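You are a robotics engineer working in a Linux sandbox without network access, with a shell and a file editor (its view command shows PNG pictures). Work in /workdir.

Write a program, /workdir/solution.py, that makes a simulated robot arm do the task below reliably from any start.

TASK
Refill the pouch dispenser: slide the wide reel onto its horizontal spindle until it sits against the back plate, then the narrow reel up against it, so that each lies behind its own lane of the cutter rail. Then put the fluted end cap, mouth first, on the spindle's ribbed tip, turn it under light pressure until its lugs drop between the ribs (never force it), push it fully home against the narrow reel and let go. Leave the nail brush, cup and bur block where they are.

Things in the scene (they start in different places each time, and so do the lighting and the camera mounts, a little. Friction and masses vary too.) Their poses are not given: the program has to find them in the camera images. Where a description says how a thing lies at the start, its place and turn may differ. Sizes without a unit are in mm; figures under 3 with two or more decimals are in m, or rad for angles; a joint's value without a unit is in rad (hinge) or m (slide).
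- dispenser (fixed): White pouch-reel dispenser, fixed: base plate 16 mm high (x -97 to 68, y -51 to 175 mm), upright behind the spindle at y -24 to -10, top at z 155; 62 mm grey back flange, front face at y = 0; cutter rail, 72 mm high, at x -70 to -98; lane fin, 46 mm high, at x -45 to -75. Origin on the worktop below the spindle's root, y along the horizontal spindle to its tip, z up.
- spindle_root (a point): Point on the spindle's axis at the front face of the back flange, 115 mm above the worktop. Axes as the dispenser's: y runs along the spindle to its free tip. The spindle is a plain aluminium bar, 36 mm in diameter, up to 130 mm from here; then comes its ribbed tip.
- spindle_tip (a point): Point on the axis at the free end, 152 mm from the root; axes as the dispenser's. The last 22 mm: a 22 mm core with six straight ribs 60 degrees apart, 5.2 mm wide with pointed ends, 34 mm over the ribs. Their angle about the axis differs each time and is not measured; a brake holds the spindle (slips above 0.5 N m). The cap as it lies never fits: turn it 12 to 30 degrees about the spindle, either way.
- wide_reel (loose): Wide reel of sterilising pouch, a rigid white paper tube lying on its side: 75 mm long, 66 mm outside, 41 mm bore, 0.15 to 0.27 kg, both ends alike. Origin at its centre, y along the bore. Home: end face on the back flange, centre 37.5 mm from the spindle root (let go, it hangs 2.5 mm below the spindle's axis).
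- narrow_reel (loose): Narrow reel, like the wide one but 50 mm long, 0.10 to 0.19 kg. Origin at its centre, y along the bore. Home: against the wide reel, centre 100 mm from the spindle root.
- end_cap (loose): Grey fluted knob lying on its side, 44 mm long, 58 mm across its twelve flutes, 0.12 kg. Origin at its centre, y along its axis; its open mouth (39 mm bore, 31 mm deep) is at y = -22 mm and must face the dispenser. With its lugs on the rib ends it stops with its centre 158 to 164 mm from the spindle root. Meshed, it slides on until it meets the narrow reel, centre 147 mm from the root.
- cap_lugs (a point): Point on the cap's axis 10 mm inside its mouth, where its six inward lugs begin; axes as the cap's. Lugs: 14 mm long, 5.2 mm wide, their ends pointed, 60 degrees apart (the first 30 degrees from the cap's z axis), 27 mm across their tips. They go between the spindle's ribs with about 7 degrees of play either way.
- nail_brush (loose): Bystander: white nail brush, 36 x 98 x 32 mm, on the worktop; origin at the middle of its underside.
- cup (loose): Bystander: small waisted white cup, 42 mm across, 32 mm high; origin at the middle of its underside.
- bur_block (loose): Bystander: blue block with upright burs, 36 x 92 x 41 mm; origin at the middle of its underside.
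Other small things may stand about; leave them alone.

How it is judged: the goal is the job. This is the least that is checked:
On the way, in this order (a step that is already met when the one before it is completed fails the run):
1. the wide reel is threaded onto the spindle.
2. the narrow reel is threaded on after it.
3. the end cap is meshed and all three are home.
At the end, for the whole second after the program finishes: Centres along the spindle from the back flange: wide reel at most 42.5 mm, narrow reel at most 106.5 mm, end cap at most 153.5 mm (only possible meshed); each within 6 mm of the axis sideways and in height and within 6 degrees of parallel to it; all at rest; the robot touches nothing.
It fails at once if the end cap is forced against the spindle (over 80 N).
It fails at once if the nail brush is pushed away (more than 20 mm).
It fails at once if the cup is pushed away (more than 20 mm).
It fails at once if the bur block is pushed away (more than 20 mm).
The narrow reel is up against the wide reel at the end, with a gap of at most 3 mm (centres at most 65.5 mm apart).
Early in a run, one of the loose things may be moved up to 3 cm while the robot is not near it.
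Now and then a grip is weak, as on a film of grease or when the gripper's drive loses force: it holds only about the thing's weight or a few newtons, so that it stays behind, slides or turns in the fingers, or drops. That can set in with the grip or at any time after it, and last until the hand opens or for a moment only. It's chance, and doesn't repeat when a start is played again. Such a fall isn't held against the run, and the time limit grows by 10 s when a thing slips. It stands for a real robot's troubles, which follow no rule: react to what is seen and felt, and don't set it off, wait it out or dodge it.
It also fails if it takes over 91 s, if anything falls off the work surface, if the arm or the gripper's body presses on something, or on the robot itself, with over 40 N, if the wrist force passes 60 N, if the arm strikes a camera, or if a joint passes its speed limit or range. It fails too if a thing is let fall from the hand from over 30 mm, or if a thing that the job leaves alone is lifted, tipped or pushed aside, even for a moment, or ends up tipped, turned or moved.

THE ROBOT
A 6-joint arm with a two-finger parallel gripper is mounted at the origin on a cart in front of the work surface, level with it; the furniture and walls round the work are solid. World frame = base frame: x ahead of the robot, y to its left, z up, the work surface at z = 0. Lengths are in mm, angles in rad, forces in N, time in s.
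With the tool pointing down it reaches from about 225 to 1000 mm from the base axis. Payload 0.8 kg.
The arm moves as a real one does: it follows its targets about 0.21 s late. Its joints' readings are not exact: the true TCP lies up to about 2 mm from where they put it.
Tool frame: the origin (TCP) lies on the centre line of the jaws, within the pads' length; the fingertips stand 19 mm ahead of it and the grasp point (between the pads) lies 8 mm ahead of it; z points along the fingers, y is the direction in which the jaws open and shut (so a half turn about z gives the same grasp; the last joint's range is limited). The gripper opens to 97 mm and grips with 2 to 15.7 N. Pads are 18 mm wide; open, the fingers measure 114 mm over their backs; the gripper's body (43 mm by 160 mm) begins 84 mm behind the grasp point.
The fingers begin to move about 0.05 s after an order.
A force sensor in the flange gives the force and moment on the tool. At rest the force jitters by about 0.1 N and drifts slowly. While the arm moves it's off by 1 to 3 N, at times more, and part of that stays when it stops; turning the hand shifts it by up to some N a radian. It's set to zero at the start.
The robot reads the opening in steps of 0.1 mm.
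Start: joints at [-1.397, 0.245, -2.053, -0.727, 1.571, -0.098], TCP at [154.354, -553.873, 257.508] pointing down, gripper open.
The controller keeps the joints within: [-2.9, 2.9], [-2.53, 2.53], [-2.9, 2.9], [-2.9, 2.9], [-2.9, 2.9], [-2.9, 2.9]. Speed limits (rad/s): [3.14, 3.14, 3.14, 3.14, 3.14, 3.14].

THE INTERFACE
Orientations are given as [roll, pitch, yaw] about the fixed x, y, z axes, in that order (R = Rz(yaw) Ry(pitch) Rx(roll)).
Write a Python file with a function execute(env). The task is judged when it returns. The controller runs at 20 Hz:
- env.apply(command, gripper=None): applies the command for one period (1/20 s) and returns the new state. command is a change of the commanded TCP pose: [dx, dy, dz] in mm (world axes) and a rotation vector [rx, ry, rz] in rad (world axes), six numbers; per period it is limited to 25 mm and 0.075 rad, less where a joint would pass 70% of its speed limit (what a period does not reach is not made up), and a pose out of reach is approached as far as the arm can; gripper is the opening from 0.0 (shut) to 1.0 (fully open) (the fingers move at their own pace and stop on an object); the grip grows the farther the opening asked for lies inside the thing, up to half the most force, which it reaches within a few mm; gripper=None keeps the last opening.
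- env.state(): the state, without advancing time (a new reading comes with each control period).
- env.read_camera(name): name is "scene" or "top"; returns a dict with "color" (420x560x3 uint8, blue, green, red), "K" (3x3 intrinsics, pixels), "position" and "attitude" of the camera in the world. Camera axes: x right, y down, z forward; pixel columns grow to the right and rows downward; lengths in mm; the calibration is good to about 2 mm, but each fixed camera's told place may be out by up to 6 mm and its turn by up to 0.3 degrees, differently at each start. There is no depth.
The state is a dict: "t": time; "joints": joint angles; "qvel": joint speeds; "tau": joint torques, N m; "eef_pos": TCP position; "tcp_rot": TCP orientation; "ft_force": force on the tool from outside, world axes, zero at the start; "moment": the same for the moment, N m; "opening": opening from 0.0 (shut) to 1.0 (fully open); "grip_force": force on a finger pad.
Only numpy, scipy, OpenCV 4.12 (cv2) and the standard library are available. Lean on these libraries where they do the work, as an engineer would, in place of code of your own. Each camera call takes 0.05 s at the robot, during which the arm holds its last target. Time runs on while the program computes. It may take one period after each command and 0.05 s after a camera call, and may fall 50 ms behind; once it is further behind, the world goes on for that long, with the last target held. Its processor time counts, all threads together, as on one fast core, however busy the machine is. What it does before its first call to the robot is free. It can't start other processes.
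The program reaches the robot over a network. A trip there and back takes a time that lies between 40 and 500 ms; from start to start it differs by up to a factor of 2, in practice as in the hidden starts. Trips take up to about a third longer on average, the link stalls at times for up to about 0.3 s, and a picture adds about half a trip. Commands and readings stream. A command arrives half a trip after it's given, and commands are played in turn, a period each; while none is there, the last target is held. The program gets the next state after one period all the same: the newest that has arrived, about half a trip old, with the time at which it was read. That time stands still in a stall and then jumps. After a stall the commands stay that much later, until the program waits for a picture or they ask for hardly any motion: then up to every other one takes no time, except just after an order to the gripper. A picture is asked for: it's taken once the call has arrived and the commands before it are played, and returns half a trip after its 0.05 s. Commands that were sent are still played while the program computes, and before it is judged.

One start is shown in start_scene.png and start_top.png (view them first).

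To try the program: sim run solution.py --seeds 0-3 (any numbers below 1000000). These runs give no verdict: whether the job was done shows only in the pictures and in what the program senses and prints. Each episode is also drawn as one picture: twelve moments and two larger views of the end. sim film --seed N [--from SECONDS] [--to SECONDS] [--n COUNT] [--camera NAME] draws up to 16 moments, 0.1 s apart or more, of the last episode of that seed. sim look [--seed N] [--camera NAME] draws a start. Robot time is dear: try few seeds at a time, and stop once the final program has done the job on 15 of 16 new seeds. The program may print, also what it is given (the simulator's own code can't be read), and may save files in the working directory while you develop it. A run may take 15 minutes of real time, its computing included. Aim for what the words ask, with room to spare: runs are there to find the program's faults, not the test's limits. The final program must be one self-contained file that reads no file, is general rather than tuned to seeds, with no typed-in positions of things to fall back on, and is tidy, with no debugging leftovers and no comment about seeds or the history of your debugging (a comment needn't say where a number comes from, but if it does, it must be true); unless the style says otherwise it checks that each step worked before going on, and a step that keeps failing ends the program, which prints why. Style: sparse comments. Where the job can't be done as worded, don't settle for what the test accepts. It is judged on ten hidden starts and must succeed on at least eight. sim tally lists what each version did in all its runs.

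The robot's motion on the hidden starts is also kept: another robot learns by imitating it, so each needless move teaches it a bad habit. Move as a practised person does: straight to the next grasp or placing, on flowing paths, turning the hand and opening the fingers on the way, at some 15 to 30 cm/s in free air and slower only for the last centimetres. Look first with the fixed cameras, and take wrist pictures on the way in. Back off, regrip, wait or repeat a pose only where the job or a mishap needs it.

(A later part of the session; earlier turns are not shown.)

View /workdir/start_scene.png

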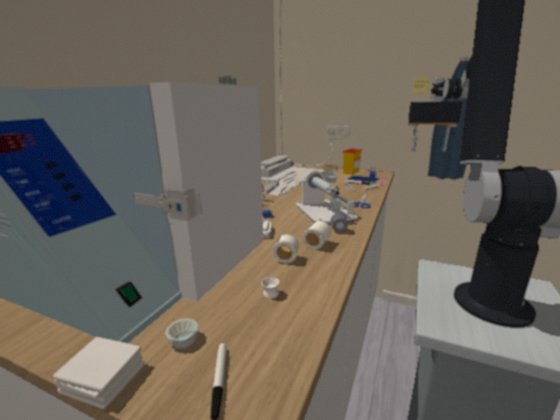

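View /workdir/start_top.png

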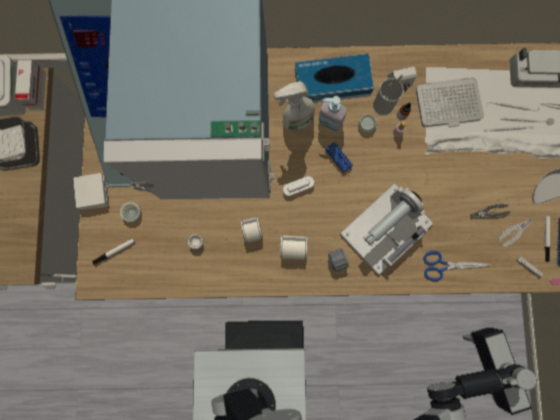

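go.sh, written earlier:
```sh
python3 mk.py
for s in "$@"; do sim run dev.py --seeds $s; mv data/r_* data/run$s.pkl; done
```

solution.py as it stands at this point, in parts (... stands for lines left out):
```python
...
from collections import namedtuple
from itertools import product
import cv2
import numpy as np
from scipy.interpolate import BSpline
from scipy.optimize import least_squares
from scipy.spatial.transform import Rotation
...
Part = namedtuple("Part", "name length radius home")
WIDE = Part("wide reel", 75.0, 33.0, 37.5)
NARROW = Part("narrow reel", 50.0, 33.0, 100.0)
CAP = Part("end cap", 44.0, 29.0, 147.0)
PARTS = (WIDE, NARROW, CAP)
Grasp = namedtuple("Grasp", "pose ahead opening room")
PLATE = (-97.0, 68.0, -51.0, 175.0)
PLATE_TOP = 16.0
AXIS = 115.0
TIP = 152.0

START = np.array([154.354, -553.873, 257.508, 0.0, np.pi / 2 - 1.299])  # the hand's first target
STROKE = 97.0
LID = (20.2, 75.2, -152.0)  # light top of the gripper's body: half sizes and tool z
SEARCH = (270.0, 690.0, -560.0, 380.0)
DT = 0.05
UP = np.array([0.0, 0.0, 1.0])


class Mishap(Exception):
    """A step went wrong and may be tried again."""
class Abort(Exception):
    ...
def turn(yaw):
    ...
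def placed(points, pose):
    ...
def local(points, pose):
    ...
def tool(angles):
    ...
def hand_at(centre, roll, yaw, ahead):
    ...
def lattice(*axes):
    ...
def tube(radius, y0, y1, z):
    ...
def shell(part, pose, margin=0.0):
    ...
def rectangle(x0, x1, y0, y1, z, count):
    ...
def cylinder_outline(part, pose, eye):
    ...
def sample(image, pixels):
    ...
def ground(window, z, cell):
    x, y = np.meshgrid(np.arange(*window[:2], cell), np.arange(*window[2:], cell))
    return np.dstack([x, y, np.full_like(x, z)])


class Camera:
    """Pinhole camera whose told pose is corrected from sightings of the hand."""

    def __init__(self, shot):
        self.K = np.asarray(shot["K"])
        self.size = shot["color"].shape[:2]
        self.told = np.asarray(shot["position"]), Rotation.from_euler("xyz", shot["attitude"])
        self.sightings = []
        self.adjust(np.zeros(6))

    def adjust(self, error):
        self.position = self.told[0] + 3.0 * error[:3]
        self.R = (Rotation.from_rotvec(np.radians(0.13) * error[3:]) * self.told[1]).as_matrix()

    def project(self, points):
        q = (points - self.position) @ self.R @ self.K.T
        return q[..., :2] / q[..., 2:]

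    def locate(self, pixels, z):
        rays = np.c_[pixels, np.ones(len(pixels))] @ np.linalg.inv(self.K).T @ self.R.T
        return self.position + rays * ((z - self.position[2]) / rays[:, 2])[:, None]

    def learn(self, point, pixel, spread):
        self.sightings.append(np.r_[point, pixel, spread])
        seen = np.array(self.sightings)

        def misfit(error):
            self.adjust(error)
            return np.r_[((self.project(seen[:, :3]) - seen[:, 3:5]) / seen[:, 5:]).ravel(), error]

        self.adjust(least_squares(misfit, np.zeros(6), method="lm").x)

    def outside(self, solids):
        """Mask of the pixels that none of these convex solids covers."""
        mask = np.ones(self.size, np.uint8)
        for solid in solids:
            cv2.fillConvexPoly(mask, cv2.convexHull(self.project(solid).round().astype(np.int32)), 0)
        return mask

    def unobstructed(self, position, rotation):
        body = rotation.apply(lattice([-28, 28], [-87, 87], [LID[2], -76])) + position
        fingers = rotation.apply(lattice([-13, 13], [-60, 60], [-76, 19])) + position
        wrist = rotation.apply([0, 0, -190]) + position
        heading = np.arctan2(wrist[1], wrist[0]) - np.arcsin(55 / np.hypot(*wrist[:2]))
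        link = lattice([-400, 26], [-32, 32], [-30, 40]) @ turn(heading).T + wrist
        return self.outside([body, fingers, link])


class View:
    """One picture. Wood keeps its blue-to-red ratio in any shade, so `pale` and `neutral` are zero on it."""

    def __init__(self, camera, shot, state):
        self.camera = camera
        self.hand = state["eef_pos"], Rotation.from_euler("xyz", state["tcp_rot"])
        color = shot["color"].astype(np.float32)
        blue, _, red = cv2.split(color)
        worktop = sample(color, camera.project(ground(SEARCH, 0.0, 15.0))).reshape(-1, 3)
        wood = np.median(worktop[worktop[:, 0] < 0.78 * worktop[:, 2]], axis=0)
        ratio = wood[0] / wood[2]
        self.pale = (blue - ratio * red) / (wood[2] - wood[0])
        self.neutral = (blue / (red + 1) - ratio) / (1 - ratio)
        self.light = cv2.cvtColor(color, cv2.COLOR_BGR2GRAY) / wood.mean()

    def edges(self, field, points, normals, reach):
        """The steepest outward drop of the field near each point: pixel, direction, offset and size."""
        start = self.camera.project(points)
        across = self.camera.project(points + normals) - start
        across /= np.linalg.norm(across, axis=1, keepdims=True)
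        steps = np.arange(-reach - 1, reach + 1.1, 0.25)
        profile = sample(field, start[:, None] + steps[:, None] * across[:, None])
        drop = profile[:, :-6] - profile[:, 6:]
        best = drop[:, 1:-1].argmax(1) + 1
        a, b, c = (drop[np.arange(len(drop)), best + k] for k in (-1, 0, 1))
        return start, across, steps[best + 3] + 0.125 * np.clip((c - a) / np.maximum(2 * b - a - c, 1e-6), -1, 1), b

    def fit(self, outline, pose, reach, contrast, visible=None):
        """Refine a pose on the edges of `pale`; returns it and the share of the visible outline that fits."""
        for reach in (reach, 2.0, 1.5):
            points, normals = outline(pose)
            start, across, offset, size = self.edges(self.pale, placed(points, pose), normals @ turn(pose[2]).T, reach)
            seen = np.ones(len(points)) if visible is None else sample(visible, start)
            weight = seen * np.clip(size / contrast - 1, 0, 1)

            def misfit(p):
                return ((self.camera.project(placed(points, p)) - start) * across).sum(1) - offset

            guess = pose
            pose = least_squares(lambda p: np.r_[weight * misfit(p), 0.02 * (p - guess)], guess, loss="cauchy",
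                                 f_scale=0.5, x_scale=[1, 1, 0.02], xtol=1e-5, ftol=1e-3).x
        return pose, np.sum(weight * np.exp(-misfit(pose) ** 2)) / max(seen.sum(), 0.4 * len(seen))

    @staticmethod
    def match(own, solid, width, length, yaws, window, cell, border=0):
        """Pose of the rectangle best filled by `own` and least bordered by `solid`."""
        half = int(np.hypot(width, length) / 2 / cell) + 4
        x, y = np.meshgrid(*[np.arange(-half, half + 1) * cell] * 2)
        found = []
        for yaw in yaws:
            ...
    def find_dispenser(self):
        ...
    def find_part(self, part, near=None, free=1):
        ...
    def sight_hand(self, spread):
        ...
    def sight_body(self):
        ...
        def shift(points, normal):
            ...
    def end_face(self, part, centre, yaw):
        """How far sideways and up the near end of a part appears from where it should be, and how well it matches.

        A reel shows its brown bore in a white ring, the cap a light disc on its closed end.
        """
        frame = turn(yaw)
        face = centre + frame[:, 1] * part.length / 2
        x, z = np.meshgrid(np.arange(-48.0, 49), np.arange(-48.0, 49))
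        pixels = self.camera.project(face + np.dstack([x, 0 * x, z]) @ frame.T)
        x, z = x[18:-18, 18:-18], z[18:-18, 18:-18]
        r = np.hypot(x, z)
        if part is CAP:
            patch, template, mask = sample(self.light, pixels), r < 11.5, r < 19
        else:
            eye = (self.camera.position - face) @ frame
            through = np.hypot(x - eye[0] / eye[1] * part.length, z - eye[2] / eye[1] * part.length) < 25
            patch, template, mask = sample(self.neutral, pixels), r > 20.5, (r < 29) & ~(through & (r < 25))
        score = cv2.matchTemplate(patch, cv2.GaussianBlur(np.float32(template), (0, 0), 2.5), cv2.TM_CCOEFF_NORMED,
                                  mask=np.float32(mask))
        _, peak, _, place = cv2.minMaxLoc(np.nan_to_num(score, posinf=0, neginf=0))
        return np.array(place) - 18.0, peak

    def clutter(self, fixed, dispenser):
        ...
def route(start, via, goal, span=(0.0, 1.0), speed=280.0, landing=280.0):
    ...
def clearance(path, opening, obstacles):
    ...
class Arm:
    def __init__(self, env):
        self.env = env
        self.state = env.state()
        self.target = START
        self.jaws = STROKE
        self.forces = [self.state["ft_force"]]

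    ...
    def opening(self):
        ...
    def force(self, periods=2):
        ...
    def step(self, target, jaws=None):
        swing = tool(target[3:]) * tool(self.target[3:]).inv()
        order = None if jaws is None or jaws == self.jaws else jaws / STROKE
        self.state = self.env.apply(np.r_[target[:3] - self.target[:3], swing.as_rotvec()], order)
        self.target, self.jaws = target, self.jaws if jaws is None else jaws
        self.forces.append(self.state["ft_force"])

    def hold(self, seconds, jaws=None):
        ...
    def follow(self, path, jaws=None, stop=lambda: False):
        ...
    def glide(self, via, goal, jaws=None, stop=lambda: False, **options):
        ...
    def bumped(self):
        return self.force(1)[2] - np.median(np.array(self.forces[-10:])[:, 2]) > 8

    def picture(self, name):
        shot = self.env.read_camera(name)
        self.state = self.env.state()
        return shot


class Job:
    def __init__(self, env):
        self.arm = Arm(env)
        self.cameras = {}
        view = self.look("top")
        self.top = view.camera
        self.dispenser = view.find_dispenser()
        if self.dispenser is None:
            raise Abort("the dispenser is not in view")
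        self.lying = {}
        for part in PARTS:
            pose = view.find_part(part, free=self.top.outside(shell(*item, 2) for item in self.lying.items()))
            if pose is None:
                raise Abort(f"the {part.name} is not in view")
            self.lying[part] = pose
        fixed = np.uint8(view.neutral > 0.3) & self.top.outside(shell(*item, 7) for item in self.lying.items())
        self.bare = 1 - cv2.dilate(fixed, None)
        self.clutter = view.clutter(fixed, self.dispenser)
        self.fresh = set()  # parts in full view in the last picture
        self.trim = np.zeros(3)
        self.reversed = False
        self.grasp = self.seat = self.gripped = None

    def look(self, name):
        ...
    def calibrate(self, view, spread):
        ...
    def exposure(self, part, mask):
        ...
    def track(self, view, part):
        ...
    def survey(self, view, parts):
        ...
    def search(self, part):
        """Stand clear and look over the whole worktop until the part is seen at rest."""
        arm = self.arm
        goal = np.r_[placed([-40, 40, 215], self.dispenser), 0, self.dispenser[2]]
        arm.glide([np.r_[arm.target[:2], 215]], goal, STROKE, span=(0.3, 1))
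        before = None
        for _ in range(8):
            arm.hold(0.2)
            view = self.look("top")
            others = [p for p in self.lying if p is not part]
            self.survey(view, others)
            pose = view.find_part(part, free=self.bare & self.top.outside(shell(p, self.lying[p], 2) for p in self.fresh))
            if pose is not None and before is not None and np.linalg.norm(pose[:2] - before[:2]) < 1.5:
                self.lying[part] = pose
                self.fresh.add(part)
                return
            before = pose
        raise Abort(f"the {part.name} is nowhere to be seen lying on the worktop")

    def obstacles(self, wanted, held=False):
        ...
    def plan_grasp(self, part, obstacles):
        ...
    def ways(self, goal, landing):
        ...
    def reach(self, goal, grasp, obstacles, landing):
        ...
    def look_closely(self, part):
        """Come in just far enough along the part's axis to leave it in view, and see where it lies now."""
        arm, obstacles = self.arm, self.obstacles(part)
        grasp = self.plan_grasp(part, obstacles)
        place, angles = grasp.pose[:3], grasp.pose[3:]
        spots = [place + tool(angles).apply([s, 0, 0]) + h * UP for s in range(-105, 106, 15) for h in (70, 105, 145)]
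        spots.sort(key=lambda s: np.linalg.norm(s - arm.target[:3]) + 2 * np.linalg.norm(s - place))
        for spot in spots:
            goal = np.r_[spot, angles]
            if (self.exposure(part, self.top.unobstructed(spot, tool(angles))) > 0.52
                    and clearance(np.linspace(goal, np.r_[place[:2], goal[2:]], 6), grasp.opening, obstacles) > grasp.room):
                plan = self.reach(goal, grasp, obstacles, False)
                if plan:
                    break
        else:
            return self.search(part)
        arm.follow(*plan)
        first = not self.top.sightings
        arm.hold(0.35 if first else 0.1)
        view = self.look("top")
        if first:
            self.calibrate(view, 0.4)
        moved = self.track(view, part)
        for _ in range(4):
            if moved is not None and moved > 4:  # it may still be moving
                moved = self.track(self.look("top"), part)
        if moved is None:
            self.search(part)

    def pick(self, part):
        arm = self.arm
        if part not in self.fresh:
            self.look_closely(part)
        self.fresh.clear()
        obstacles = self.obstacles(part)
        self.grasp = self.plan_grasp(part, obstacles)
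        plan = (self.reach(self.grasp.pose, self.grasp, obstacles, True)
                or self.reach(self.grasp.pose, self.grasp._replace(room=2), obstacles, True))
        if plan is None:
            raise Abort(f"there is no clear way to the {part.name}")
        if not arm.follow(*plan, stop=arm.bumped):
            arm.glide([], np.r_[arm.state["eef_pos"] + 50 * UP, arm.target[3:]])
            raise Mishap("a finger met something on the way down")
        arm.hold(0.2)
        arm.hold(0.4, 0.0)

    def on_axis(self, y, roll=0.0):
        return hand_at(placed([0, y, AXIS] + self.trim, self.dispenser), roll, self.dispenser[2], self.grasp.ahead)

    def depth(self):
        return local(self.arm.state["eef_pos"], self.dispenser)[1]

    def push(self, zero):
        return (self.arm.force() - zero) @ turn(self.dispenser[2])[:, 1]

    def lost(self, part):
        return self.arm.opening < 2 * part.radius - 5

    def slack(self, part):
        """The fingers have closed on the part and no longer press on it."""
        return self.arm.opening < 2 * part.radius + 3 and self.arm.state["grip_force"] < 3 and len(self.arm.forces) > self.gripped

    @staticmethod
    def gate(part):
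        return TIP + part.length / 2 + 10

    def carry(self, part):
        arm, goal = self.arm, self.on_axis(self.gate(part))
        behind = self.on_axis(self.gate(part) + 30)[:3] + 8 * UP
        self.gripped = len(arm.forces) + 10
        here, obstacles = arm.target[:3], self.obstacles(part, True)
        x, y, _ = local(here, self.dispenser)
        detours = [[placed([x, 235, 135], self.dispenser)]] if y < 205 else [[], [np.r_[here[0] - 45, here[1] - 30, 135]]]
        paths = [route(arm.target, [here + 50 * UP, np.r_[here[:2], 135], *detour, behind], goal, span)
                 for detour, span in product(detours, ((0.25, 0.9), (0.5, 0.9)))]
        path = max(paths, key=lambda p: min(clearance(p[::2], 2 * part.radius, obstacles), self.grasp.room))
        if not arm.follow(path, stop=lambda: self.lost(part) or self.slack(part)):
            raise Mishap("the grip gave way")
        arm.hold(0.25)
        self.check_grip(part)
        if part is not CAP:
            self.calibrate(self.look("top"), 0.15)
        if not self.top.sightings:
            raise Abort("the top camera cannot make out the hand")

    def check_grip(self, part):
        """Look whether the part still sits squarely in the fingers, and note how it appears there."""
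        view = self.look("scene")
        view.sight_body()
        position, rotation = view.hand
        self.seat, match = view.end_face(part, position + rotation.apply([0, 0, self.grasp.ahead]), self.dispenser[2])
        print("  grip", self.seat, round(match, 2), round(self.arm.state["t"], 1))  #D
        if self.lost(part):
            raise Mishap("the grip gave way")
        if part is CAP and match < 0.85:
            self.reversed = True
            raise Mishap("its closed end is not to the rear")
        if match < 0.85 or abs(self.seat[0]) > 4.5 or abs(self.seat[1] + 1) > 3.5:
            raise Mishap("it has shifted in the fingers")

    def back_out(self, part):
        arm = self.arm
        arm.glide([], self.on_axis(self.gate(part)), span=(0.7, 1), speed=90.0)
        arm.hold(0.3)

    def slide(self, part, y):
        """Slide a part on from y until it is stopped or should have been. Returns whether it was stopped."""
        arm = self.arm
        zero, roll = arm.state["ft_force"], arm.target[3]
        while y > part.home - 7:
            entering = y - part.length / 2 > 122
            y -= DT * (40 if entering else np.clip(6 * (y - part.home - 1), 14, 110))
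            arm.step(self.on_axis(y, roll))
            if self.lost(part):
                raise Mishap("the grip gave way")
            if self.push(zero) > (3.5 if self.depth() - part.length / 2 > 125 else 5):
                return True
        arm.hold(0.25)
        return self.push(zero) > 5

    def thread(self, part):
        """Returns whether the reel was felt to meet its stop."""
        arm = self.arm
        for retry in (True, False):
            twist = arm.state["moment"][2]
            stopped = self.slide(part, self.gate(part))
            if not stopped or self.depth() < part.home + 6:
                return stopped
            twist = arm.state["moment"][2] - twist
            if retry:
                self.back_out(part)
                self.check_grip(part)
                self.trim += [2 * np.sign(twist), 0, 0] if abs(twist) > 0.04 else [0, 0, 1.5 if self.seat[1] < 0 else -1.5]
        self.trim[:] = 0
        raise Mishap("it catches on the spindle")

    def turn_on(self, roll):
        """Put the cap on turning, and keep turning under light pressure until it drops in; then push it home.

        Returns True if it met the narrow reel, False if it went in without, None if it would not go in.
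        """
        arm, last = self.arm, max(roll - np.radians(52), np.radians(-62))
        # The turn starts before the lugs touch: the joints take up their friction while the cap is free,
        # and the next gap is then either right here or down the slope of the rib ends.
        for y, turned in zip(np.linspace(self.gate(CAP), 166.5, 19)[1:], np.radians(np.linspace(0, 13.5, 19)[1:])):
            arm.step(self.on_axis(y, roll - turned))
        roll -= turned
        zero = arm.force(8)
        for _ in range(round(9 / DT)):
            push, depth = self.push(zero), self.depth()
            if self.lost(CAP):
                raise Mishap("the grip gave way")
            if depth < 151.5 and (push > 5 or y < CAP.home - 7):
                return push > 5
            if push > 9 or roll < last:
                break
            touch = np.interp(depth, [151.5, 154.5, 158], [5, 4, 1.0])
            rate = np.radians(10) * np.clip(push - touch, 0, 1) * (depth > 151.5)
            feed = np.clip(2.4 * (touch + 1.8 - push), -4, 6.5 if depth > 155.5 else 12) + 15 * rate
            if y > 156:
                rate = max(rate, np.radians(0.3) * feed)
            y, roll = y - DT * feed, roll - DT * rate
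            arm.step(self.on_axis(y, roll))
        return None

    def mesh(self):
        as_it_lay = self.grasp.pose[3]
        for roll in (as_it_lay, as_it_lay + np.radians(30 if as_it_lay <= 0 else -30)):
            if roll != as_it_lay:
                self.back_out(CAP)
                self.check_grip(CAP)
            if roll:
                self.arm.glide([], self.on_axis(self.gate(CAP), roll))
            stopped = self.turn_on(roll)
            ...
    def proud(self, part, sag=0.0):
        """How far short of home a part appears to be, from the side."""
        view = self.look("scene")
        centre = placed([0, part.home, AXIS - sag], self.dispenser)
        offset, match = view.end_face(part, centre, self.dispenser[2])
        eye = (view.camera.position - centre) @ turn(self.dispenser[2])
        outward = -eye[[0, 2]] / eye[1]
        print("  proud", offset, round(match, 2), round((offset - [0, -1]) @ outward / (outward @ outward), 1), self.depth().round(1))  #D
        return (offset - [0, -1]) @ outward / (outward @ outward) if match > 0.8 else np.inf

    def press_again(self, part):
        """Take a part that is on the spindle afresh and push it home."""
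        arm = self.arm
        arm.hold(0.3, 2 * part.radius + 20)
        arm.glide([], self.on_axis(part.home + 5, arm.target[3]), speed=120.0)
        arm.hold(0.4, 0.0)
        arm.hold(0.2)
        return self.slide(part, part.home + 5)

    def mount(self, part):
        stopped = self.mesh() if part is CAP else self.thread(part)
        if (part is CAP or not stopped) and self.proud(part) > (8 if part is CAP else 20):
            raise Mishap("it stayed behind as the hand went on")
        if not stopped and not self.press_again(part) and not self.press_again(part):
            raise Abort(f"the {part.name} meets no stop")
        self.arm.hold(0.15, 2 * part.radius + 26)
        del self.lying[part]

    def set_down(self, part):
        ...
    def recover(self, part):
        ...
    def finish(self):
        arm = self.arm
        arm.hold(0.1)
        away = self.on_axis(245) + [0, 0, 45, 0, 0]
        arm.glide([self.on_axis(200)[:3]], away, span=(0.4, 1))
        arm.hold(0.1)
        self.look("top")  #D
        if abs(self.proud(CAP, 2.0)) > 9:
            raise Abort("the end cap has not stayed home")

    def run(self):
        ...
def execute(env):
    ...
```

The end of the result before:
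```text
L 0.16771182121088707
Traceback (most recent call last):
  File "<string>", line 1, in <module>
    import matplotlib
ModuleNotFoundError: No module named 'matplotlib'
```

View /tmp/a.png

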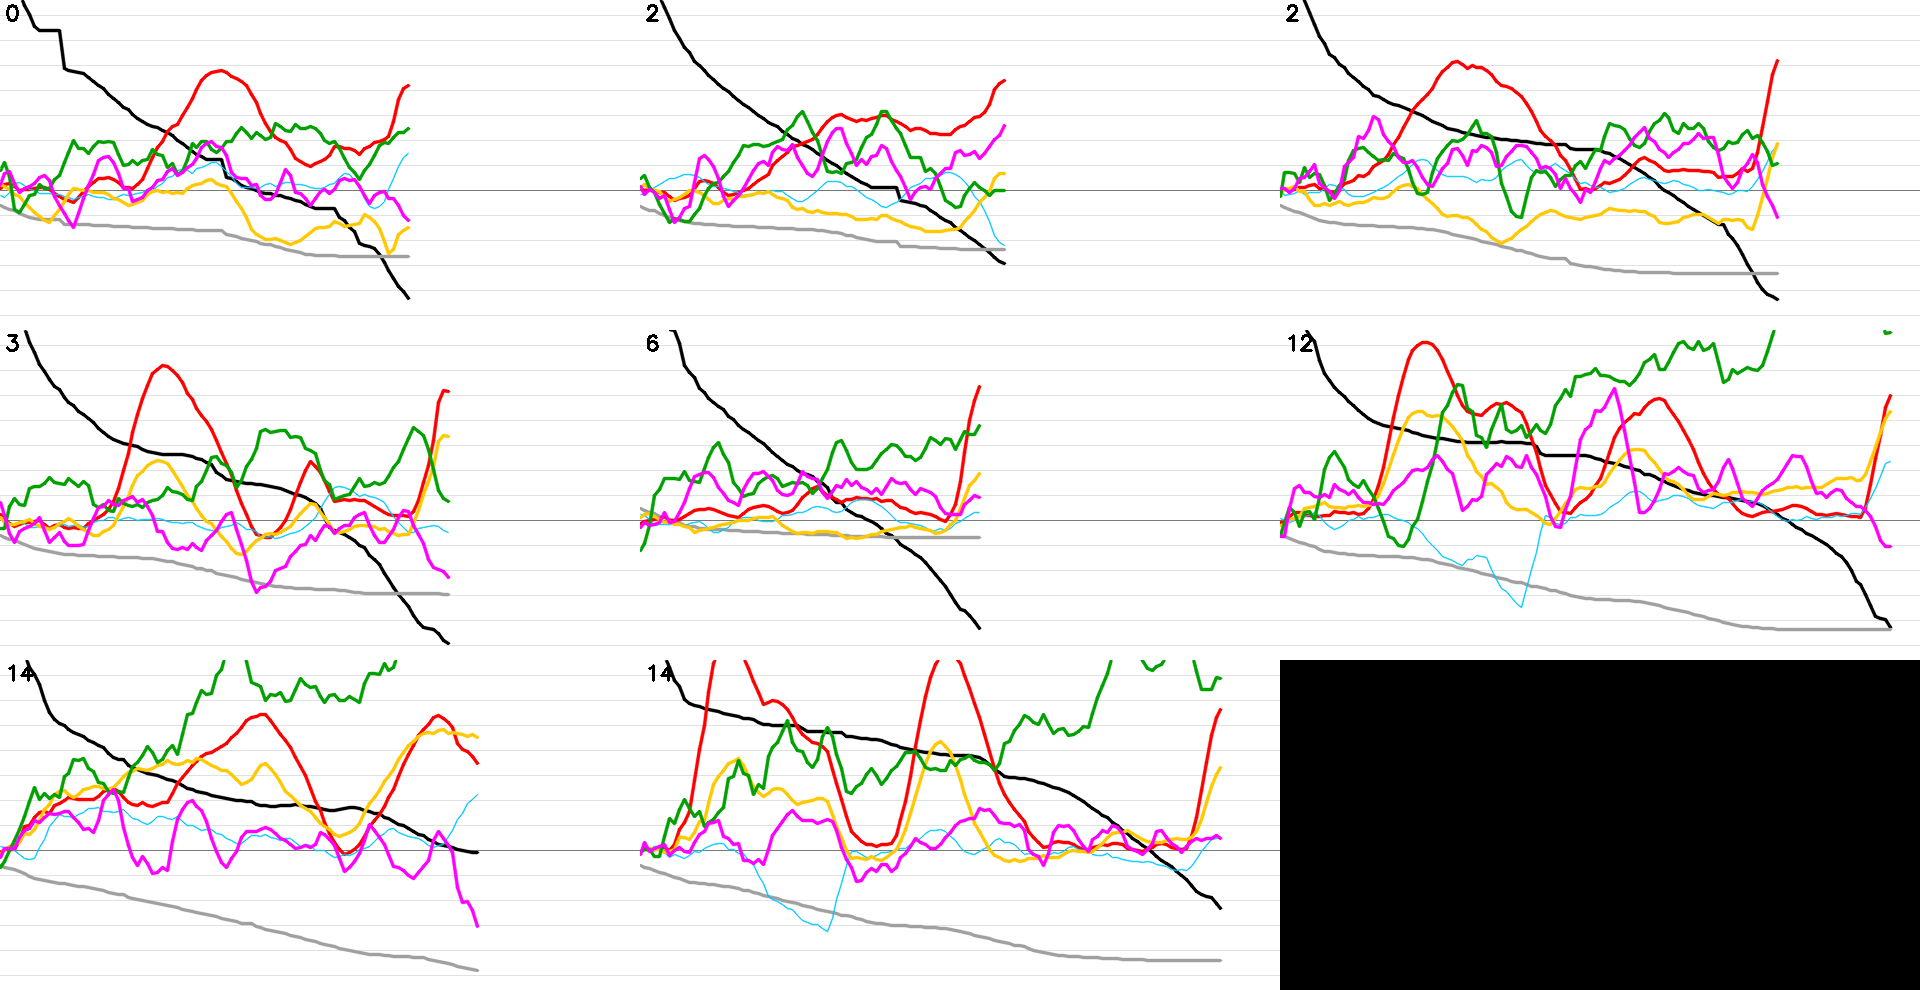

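```bash
cd /workdir; cat > tq.py <<'E'
from solution import *
import pickle,sys
np.set_printoptions(precision=2,suppress=True,linewidth=220)
for sd in sys.argv[1:]:
    log,pics=pickle.load(open(f'data/run{sd}.pkl','rb'))
    seg=[l for l in log if l[0]=='turn_on'][:130]
    f=np.array([l[2]['ft_force']@turn(l[4][2])[:,1] for l in seg]); m=np.array([Rotation.from_euler('xyz',l[2]['tcp_rot']).inv().apply(l[2]['moment'])[1]/-.168 for l in seg])
    print(sd,'sd',np.std(np.diff(f[:22]))/1.4,np.std(np.diff(m[:22]))/1.4); print((f-f[10:18].mean())[:110].reshape(-1,5).mean(1) if len(f)>=110 else (f-f[10:18].mean())[:80].reshape(-1,5).mean(1)); print((m-m[10:18].mean())[:110].reshape(-1,5).mean(1) if len(f)>=110 else (m-m[10:18].mean())[:80].reshape(-1,5).mean(1))
    n,_,sh,s,D,si,k=[p for p in pics if p[1]=='top'][-1]; cam=Camera(sh); cam.sightings=si[:-1]; cam.learn(si[-1][:3],si[-1][3:5],si[-1][5]); v=View(cam,sh,s)
    y=np.arange(110,180,3.); a=np.linspace(-.5,.3,9)
    print('  top',sample(v.light,cam.project(placed(np.stack(np.broadcast_arrays(31*np.sin(a),y[:,None],113+31*np.cos(a)),-1),D))).mean(1))
E
python3 tq.py 0 2 3 6 12 14 11
```

```text
0 sd 0.35012995763481053 0.07591789762951116
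[-0.27  0.08 -0.07 -0.06 -0.1  -0.55 -0.07  0.23  0.03  1.77  3.12  4.53  4.28  2.88  1.7   0.74]
[-0.14 -0.01 -0.04  0.05 -0.06 -0.1   0.07  0.11  0.33  1.91  3.18  4.32  4.5   3.25  1.73  1.15]
  top [1.58 1.57 1.51 1.36 1.27 1.01 0.78 0.75 0.76 0.77 0.76 0.76 0.77 0.76 0.76 0.76 0.75 0.76 0.76 0.72 0.67 0.77 0.97 1.13]
2 sd 0.27673626945862684 0.04840560250240673
[ 0.14  0.06  0.02 -0.12 -0.44  0.31 -0.3   0.13  1.1   1.79  2.64  2.75  2.8   2.58  2.3   2.13  2.81  3.39  0.47  0.58  0.06  0.12]
[ 0.01 -0.04 -0.02 -0.01 -0.05 -0.   -0.03 -0.01  0.72  1.66  2.26  2.52  2.59  2.62  2.45  2.05  2.56  2.99  0.01 -0.06  0.07 -0.03]
  top [1.36 1.36 1.3  1.17 1.1  0.9  0.74 0.73 0.72 0.68 0.57 0.44 0.4  0.4  0.4  0.4  0.4  0.4  0.39 0.37 0.33 0.38 0.59 0.88]
3 sd 0.308412743154253 0.04872006197350013
[-0.17 -0.66  0.14 -0.33 -0.08 -0.35 -0.22  0.69  4.14  6.13  5.01  3.54  1.12 -0.7  -0.09  2.29]
[-0.06  0.   -0.   -0.   -0.03 -0.03 -0.03  0.61  4.18  6.61  5.65  3.95  1.37  0.17  0.54  2.65]
  top [1.67 1.66 1.6  1.42 1.29 1.11 0.93 0.88 0.89 0.89 0.89 0.88 0.89 0.9  0.89 0.87 0.86 0.88 0.84 0.71 0.6  0.63 0.79 1.03]
6 sd 0.35924215705814994 0.11642844359502495
[ 0.16 -0.19  0.14 -0.15 -0.14  0.26  0.02  0.35  0.17  0.73  0.81  0.63  0.69  0.33  0.1   0.06]
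[-0.08  0.01 -0.04  0.08 -0.06 -0.11 -0.03 -0.01  0.    0.36  0.77  0.43  0.52  0.1  -0.07  0.19]
  top [1.38 1.38 1.36 1.28 1.17 1.02 0.86 0.83 0.86 0.87 0.86 0.87 0.88 0.87 0.87 0.87 0.85 0.85 0.84 0.76 0.64 0.61 0.75 0.95]
12 sd 0.2933728007267151 0.07060137035391928
[ 0.35  0.6  -0.16  0.27  0.1   0.25  0.41  4.07  6.95  6.38  4.29  4.5   4.39  2.02  0.28  0.96  3.26  4.19  4.74  3.16  1.16  0.4 ]
[-0.15 -0.11 -0.   -0.07 -0.14 -0.04  0.24  3.92  6.69  5.99  4.33  4.12  3.96  1.71  0.2  -0.09  1.87  4.32  4.42  2.78  0.88  0.  ]
  top [1.57 1.57 1.55 1.46 1.32 1.14 0.83 0.72 0.75 0.78 0.78 0.79 0.78 0.79 0.78 0.79 0.76 0.75 0.75 0.69 0.56 0.47 0.59 0.87]
14 sd 0.3986666675916022 0.25029669009103234
[ 0.58  0.28 -0.06  0.17  1.66  2.16  2.2   2.61  1.92  2.05  3.31  4.08  4.84  5.58  4.52  2.6   0.47  0.39  1.91  3.99  5.47  4.43]
[-0.05 -0.03  0.02 -0.02  1.21  1.6   1.84  1.81  1.99  2.16  2.7   3.93  4.86  5.38  4.42  2.49  0.24  0.27  1.73  4.27  5.4   4.88]
  top [1.77 1.77 1.72 1.54 1.4  1.23 0.95 0.83 0.84 0.86 0.87 0.88 0.87 0.87 0.87 0.87 0.86 0.86 0.84 0.74 0.63 0.68 0.95 1.21]
11 sd nan nan
[]
[]
  top [1.55 1.55 1.49 1.35 1.25 1.04 0.77 0.69 0.7  0.7  0.71 0.71 0.71 0.71 0.71 0.71 0.71 0.72 0.72 0.67 0.6  0.69 1.   1.22]
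numpy/_core/_methods.py:222: RuntimeWarning: Degrees of freedom <= 0 for slice
  ret = _var(a, axis=axis, dtype=dtype, out=out, ddof=ddof,
numpy/_core/_methods.py:180: RuntimeWarning: invalid value encountered in divide
  arrmean = um.true_divide(arrmean, div, out=arrmean,
numpy/_core/_methods.py:214: RuntimeWarning: invalid value encountered in scalar divide
  ret = ret.dtype.type(ret / rcount)
/workdir/tq.py:8: RuntimeWarning: Mean of empty slice.
  print(sd,'sd',np.std(np.diff(f[:22]))/1.4,np.std(np.diff(m[:22]))/1.4); print((f-f[10:18].mean())[:110].reshape(-1,5).mean(1) if len(f)>=110 else (f-f[10:18].mean())[:80].reshape(-1,5).mean(1)); print((m-m[10:18].mean())[:110].reshape(-1,5).mean(1) if len(f)>=110 else (m-m[10:18].mean())[:80].reshape(-1,5).mean(1))
numpy/_core/_methods.py:144: RuntimeWarning: invalid value encountered in scalar divide
  ret = ret.dtype.type(ret / rcount)
```

```bash
cd /workdir; cat /tmp/h.py - <<'E' | python3 -
rep('SEARCH = (','LEVER = 0.168  # m from the force sensor to a held part\nSEARCH = (')
between('        self.forces = [self.state','    def step(','''        self.history = [self.state]

    @property
    def opening(self):
        return self.state["opening"] * STROKE

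    def thrust(self, periods=1):
        """Force against the held part along its axis, taken from the moment, which jitters far less."""
        moments = [tool(self.target[3:]).inv().apply(s["moment"])[1] if False else
                   Rotation.from_euler("xyz", s["tcp_rot"]).inv().apply(s["moment"])[1] for s in self.history[-periods:]]
        return -np.mean(moments) / LEVER

''')
rep('''[tool(self.target[3:]).inv().apply(s["moment"])[1] if False else
                   Rotation''','[Rotation')
rep('self.forces.append(self.state["ft_force"])','self.history.append(self.state)')
rep('return self.force(1)[2] - np.median(np.array(self.forces[-10:])[:, 2]) > 8','return self.state["ft_force"][2] - np.median([s["ft_force"][2] for s in self.history[-10:]]) > 8')
rep('''        self.state = self.env.state()
        return shot''','''        self.state = self.env.state()
        self.history.append(self.state)
        return shot''')
between('    def push(self','    def lost(','')
between('    def slack(','    @staticmethod\n    def gate','''    def slack(self, part):
        """The fingers are on the part but no longer press on it."""
        return all(s["opening"] * STROKE < 2 * part.radius + 1 and s["grip_force"] < 6 for s in self.arm.history[-4:])

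''')
rep("        self.gripped = len(arm.forces) + 10\n","")
rep("self.grasp = self.seat = self.gripped = None","self.grasp = None")
rep("        self.fresh.clear()\n","        self.fresh.clear()\n        self.trim = np.zeros(3)\n")
rep("        arm.hold(0.2)\n        arm.hold(0.4, 0.0)","        arm.hold(0.25)\n        arm.hold(0.35, 0.0)")
between('    def check_grip','    def back_out','''    def check_grip(self, part):
        """Look whether the part still sits squarely in the fingers, and allow for a slight sag."""
        view = self.look("scene")
        view.sight_body()
        position, rotation = view.hand
        centre = position + rotation.apply([0, 0, self.grasp.ahead])
        (aside, up), outward, match = view.end_face(part, centre, self.dispenser[2])
        # The jaws centre the part sideways, so a sideways look means that it sits forward or back.
        back = aside * outward[0] / (outward[0] ** 2 + 0.1)
        sag = back * outward[1] - up
        print("  grip", aside, up, round(back, 1), round(sag, 1), round(match, 2), round(self.arm.state["t"], 1))  #D
        if self.lost(part):
            raise Mishap("the grip gave way")
        if part is CAP and match < 0.85:
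            self.reversed = True
            raise Mishap("its closed end is not to the rear")
        if match < 0.85 or abs(aside) > 4.5 or abs(sag) > 4.5:
            raise Mishap("it has shifted in the fingers")
        self.trim[2] = 0.8 * np.sign(sag) * max(abs(sag) - 1, 0)

''')
between('    def slide(','    def mesh(','''    def slide(self, part, y):
        """Slide a part on from y until it is stopped or should have been. Returns whether it was stopped."""
        arm = self.arm
        zero, roll = arm.thrust(), arm.target[3]
        while y > part.home - 7:
            entering = y - part.length / 2 > 122
            y -= DT * (40 if entering else np.clip(6 * (y - part.home - 1), 14, 110))
            arm.step(self.on_axis(y, roll))
            if self.lost(part):
                raise Mishap("the grip gave way")
            depth = self.depth()
            if arm.thrust(2) - zero > (3 if depth - part.length / 2 > 126 else 9 if depth > part.home + 6 else 4.5):
                return True
        arm.hold(0.25)
        return arm.thrust() - zero > 4.5

    def thread(self, part):
        """Returns whether the reel was felt to meet its stop."""
        arm = self.arm
        for retry in (True, False):
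            twist = arm.state["moment"][2]
            stopped = self.slide(part, self.gate(part))
            if not stopped or self.depth() <= part.home + 6:
                return stopped
            if retry:
                arm.hold(0.1)
                twist = arm.state["moment"][2] - twist
                self.back_out(part)
                self.check_grip(part)
                self.trim[0] += 2 * np.sign(twist) * (abs(twist) > 0.04)
        raise Mishap("it catches on the spindle")

    def turn_on(self, roll):
        """Put the cap on turning, keep turning under light pressure until it drops in, and push it home.

        Returns True if it met the narrow reel, False if it went in without, None if it would not go in.
        """
        arm, last = self.arm, max(roll - np.radians(52), np.radians(-62))
        # The turn starts before the lugs touch: the joints take up their friction while the cap is free,
        # and the next gap is then either right here or down the slope of the rib ends.
        for y, turned in np.linspace([self.gate(CAP), 0], [166, np.radians(13.5)], 19)[1:]:
            arm.step(self.on_axis(y, roll - turned))
        roll -= turned
        zero = arm.thrust(5)
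        for _ in range(round(9 / DT)):
            push, depth = arm.thrust() - zero, self.depth()
            if self.lost(CAP):
                raise Mishap("the grip gave way")
            if depth < 152 and (push > 4.5 or y < CAP.home - 7):
                return push > 4.5
            if push > 9 or roll < last:
                break
            touch = np.interp(depth, [152, 154, 156], [4, 2.2, 0.7])
            if push > touch and depth > 152:  # follow the slope; more feed would tip the cap in the fingers
                rate, feed = np.radians(12), np.interp(push - touch, [1, 4], [3.8, -1])
            elif depth > 154.5:
                rate, feed = np.radians(1.8) * (y > 156), 5.5
            else:
                rate, feed = 0.0, 12.0
            y, roll = y - DT * feed, roll - DT * rate
            arm.step(self.on_axis(y, roll))
        return None

''')
between("        offset, match = view.end_face(part, centre","    def press_again",'''        offset, outward, match = view.end_face(part, centre, self.dispenser[2])
        print("  proud", offset, round(match, 2), round(offset @ outward / (outward @ outward), 1), self.depth().round(1))  #D
        return offset @ outward / (outward @ outward) if match > 0.8 else np.inf

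''')
rep('''        """How far sideways and up the near end of a part appears from where it should be, and how well it matches.

        A reel shows its brown bore in a white ring, the cap a light disc on its closed end.
''','''        """Find the near end of a part: a brown bore in a white ring, or the light disc that closes the cap.

        Returns its apparent offset (sideways, up), what 1 mm along the axis adds to that, and the match.
''')
rep("""            eye = (self.camera.position - face) @ frame
            through = np.hypot(x - eye[0] / eye[1] * part.length, z - eye[2] / eye[1] * part.length) < 25""","""            through = np.hypot(x + outward[0] * part.length, z + outward[1] * part.length) < 25""")
rep("        x, z = np.meshgrid(np.arange(-48.0","        eye = (self.camera.position - face) @ frame\n        outward = -eye[[0, 2]] / eye[1]\n        x, z = np.meshgrid(np.arange(-48.0")
rep("- 18.0, peak","- 18.0, outward, peak")
rep("LID = (20.2, 75.2, -152.0)","LID = (20.2, 75.2, -152.3)")
rep("(8 if part is CAP else 20)","(9 if part is CAP else 20)")
rep("[0, 0, 45, 0, 0]","[0, 0, 70, 0, 0]")
rep("self.proud(CAP, 2.0)","self.proud(CAP, 1.0)")
between("        for spot in spots:\n","        else:\n            return self.search","""        first = not self.top.sightings
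        # At first the part may still be moved, so look from close by; later a full view matters more.
        for share, spot in product((0.52,) if first else (0.9, 0.52), spots):
            goal = np.r_[spot, angles]
            if (self.exposure(part, self.top.unobstructed(spot, tool(angles))) > share
                    and clearance(np.linspace(goal, np.r_[place[:2], goal[2:]], 6), grasp.opening, obstacles) > grasp.room):
                plan = self.reach(goal, grasp, obstacles, False)
                if plan:
                    break
""")
rep("        first = not self.top.sightings\n        arm.hold(0.35","        arm.hold(0.35")
E
bash go.sh 2 14 4 5 7 8| grep -v "find\|lid"; python3 tm.py 2 14 4 5 7 8
```

View /tmp/a.png

```text
seed 2: ran (40.52 s, 0.28 s of it while the program computed)
  peaks (forces smoothed over 0.04 s; joint_speed as a share of its limit): {'wrist_N': 13.52, 'joint_speed': 0.45}
    wide reel: the grip gave way
      grip 1.0 0.0 -1.5 0.5 0.99 12.1
      grip 0.0 -2.0 -0.0 2.0 0.99 20.2
      grip 1.0 -1.0 -1.5 1.5 0.98 29.1
      proud [ 2. -2.] 0.91 1.1 144.6
      proud [ 0. -1.] 0.99 2.0 244.7
    Done: both reels and the end cap are home.
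seed 14: ran (39.95 s, 1.9 s of it while the program computed)
  peaks (forces smoothed over 0.04 s; joint_speed as a share of its limit): {'wrist_N': 19.73, 'joint_speed': 0.43}
    wide reel: the grip gave way
      grip 1.0 0.0 -1.3 0.5 0.98 14.4
    narrow reel: the grip gave way
    Stopped: the narrow reel is nowhere to be seen lying on the worktop
seed 4: ran (32.17 s, 0.28 s of it while the program computed)
  peaks (forces smoothed over 0.04 s; joint_speed as a share of its limit): {'wrist_N': 13.09, 'joint_speed': 0.5}
      grip 0.0 0.0 -0.0 0.0 0.99 7.5
      grip 0.0 -1.0 -0.0 1.0 0.98 15.0
      grip -1.0 -1.0 1.5 0.4 0.99 22.5
      proud [0. 0.] 0.99 0.0 144.1
      proud [ 2. -2.] 0.99 1.2 245.3
    Done: both reels and the end cap are home.
seed 5: ran (38.43 s, 0.28 s of it while the program computed)
  peaks (forces smoothed over 0.04 s; joint_speed as a share of its limit): {'wrist_N': 12.6, 'joint_speed': 0.49}
      grip -1.0 0.0 1.6 -0.6 0.97 6.8
      grip -1.0 0.0 1.6 -0.5 0.97 15.7
      grip 0.0 -12.0 -0.0 12.0 0.99 22.2
    end cap: it has shifted in the fingers
      grip -1.0 1.0 1.6 -1.5 0.99 29.0
      proud [-3. -1.] 0.98 6.2 150.6
      proud [18. 18.] 0.65 -55.7 245.5
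    Stopped: the end cap has not stayed home
seed 7: ran (30.99 s, 0.27 s of it while the program computed)
  peaks (forces smoothed over 0.04 s; joint_speed as a share of its limit): {'wrist_N': 11.79, 'joint_speed': 0.47}
      grip -1.0 0.0 1.6 -0.5 0.99 5.9
      grip 0.0 -1.0 -0.0 1.0 0.98 14.2
      grip 1.0 -1.0 -1.6 1.5 0.99 22.2
      proud [0. 0.] 0.98 0.0 144.9
      proud [0. 0.] 0.98 0.0 244.9
    Done: both reels and the end cap are home.
seed 8: ran (39.86 s, 0.28 s of it while the program computed)
  peaks (forces smoothed over 0.04 s; joint_speed as a share of its limit): {'wrist_N': 11.69, 'joint_speed': 0.48}
      grip 3.0 -5.0 -4.2 6.6 0.99 7.3
    wide reel: it has shifted in the fingers
      grip 2.0 1.0 -2.8 0.1 0.99 14.3
      grip 1.0 0.0 -1.4 0.5 0.99 23.4
      grip 1.0 0.0 -1.4 0.5 0.98 31.4
      proud [1. 0.] 0.98 -1.3 144.9
      proud [1. 0.] 0.98 -1.3 244.4
    Done: both reels and the end cap are home.
L 0.16959818629291865
```

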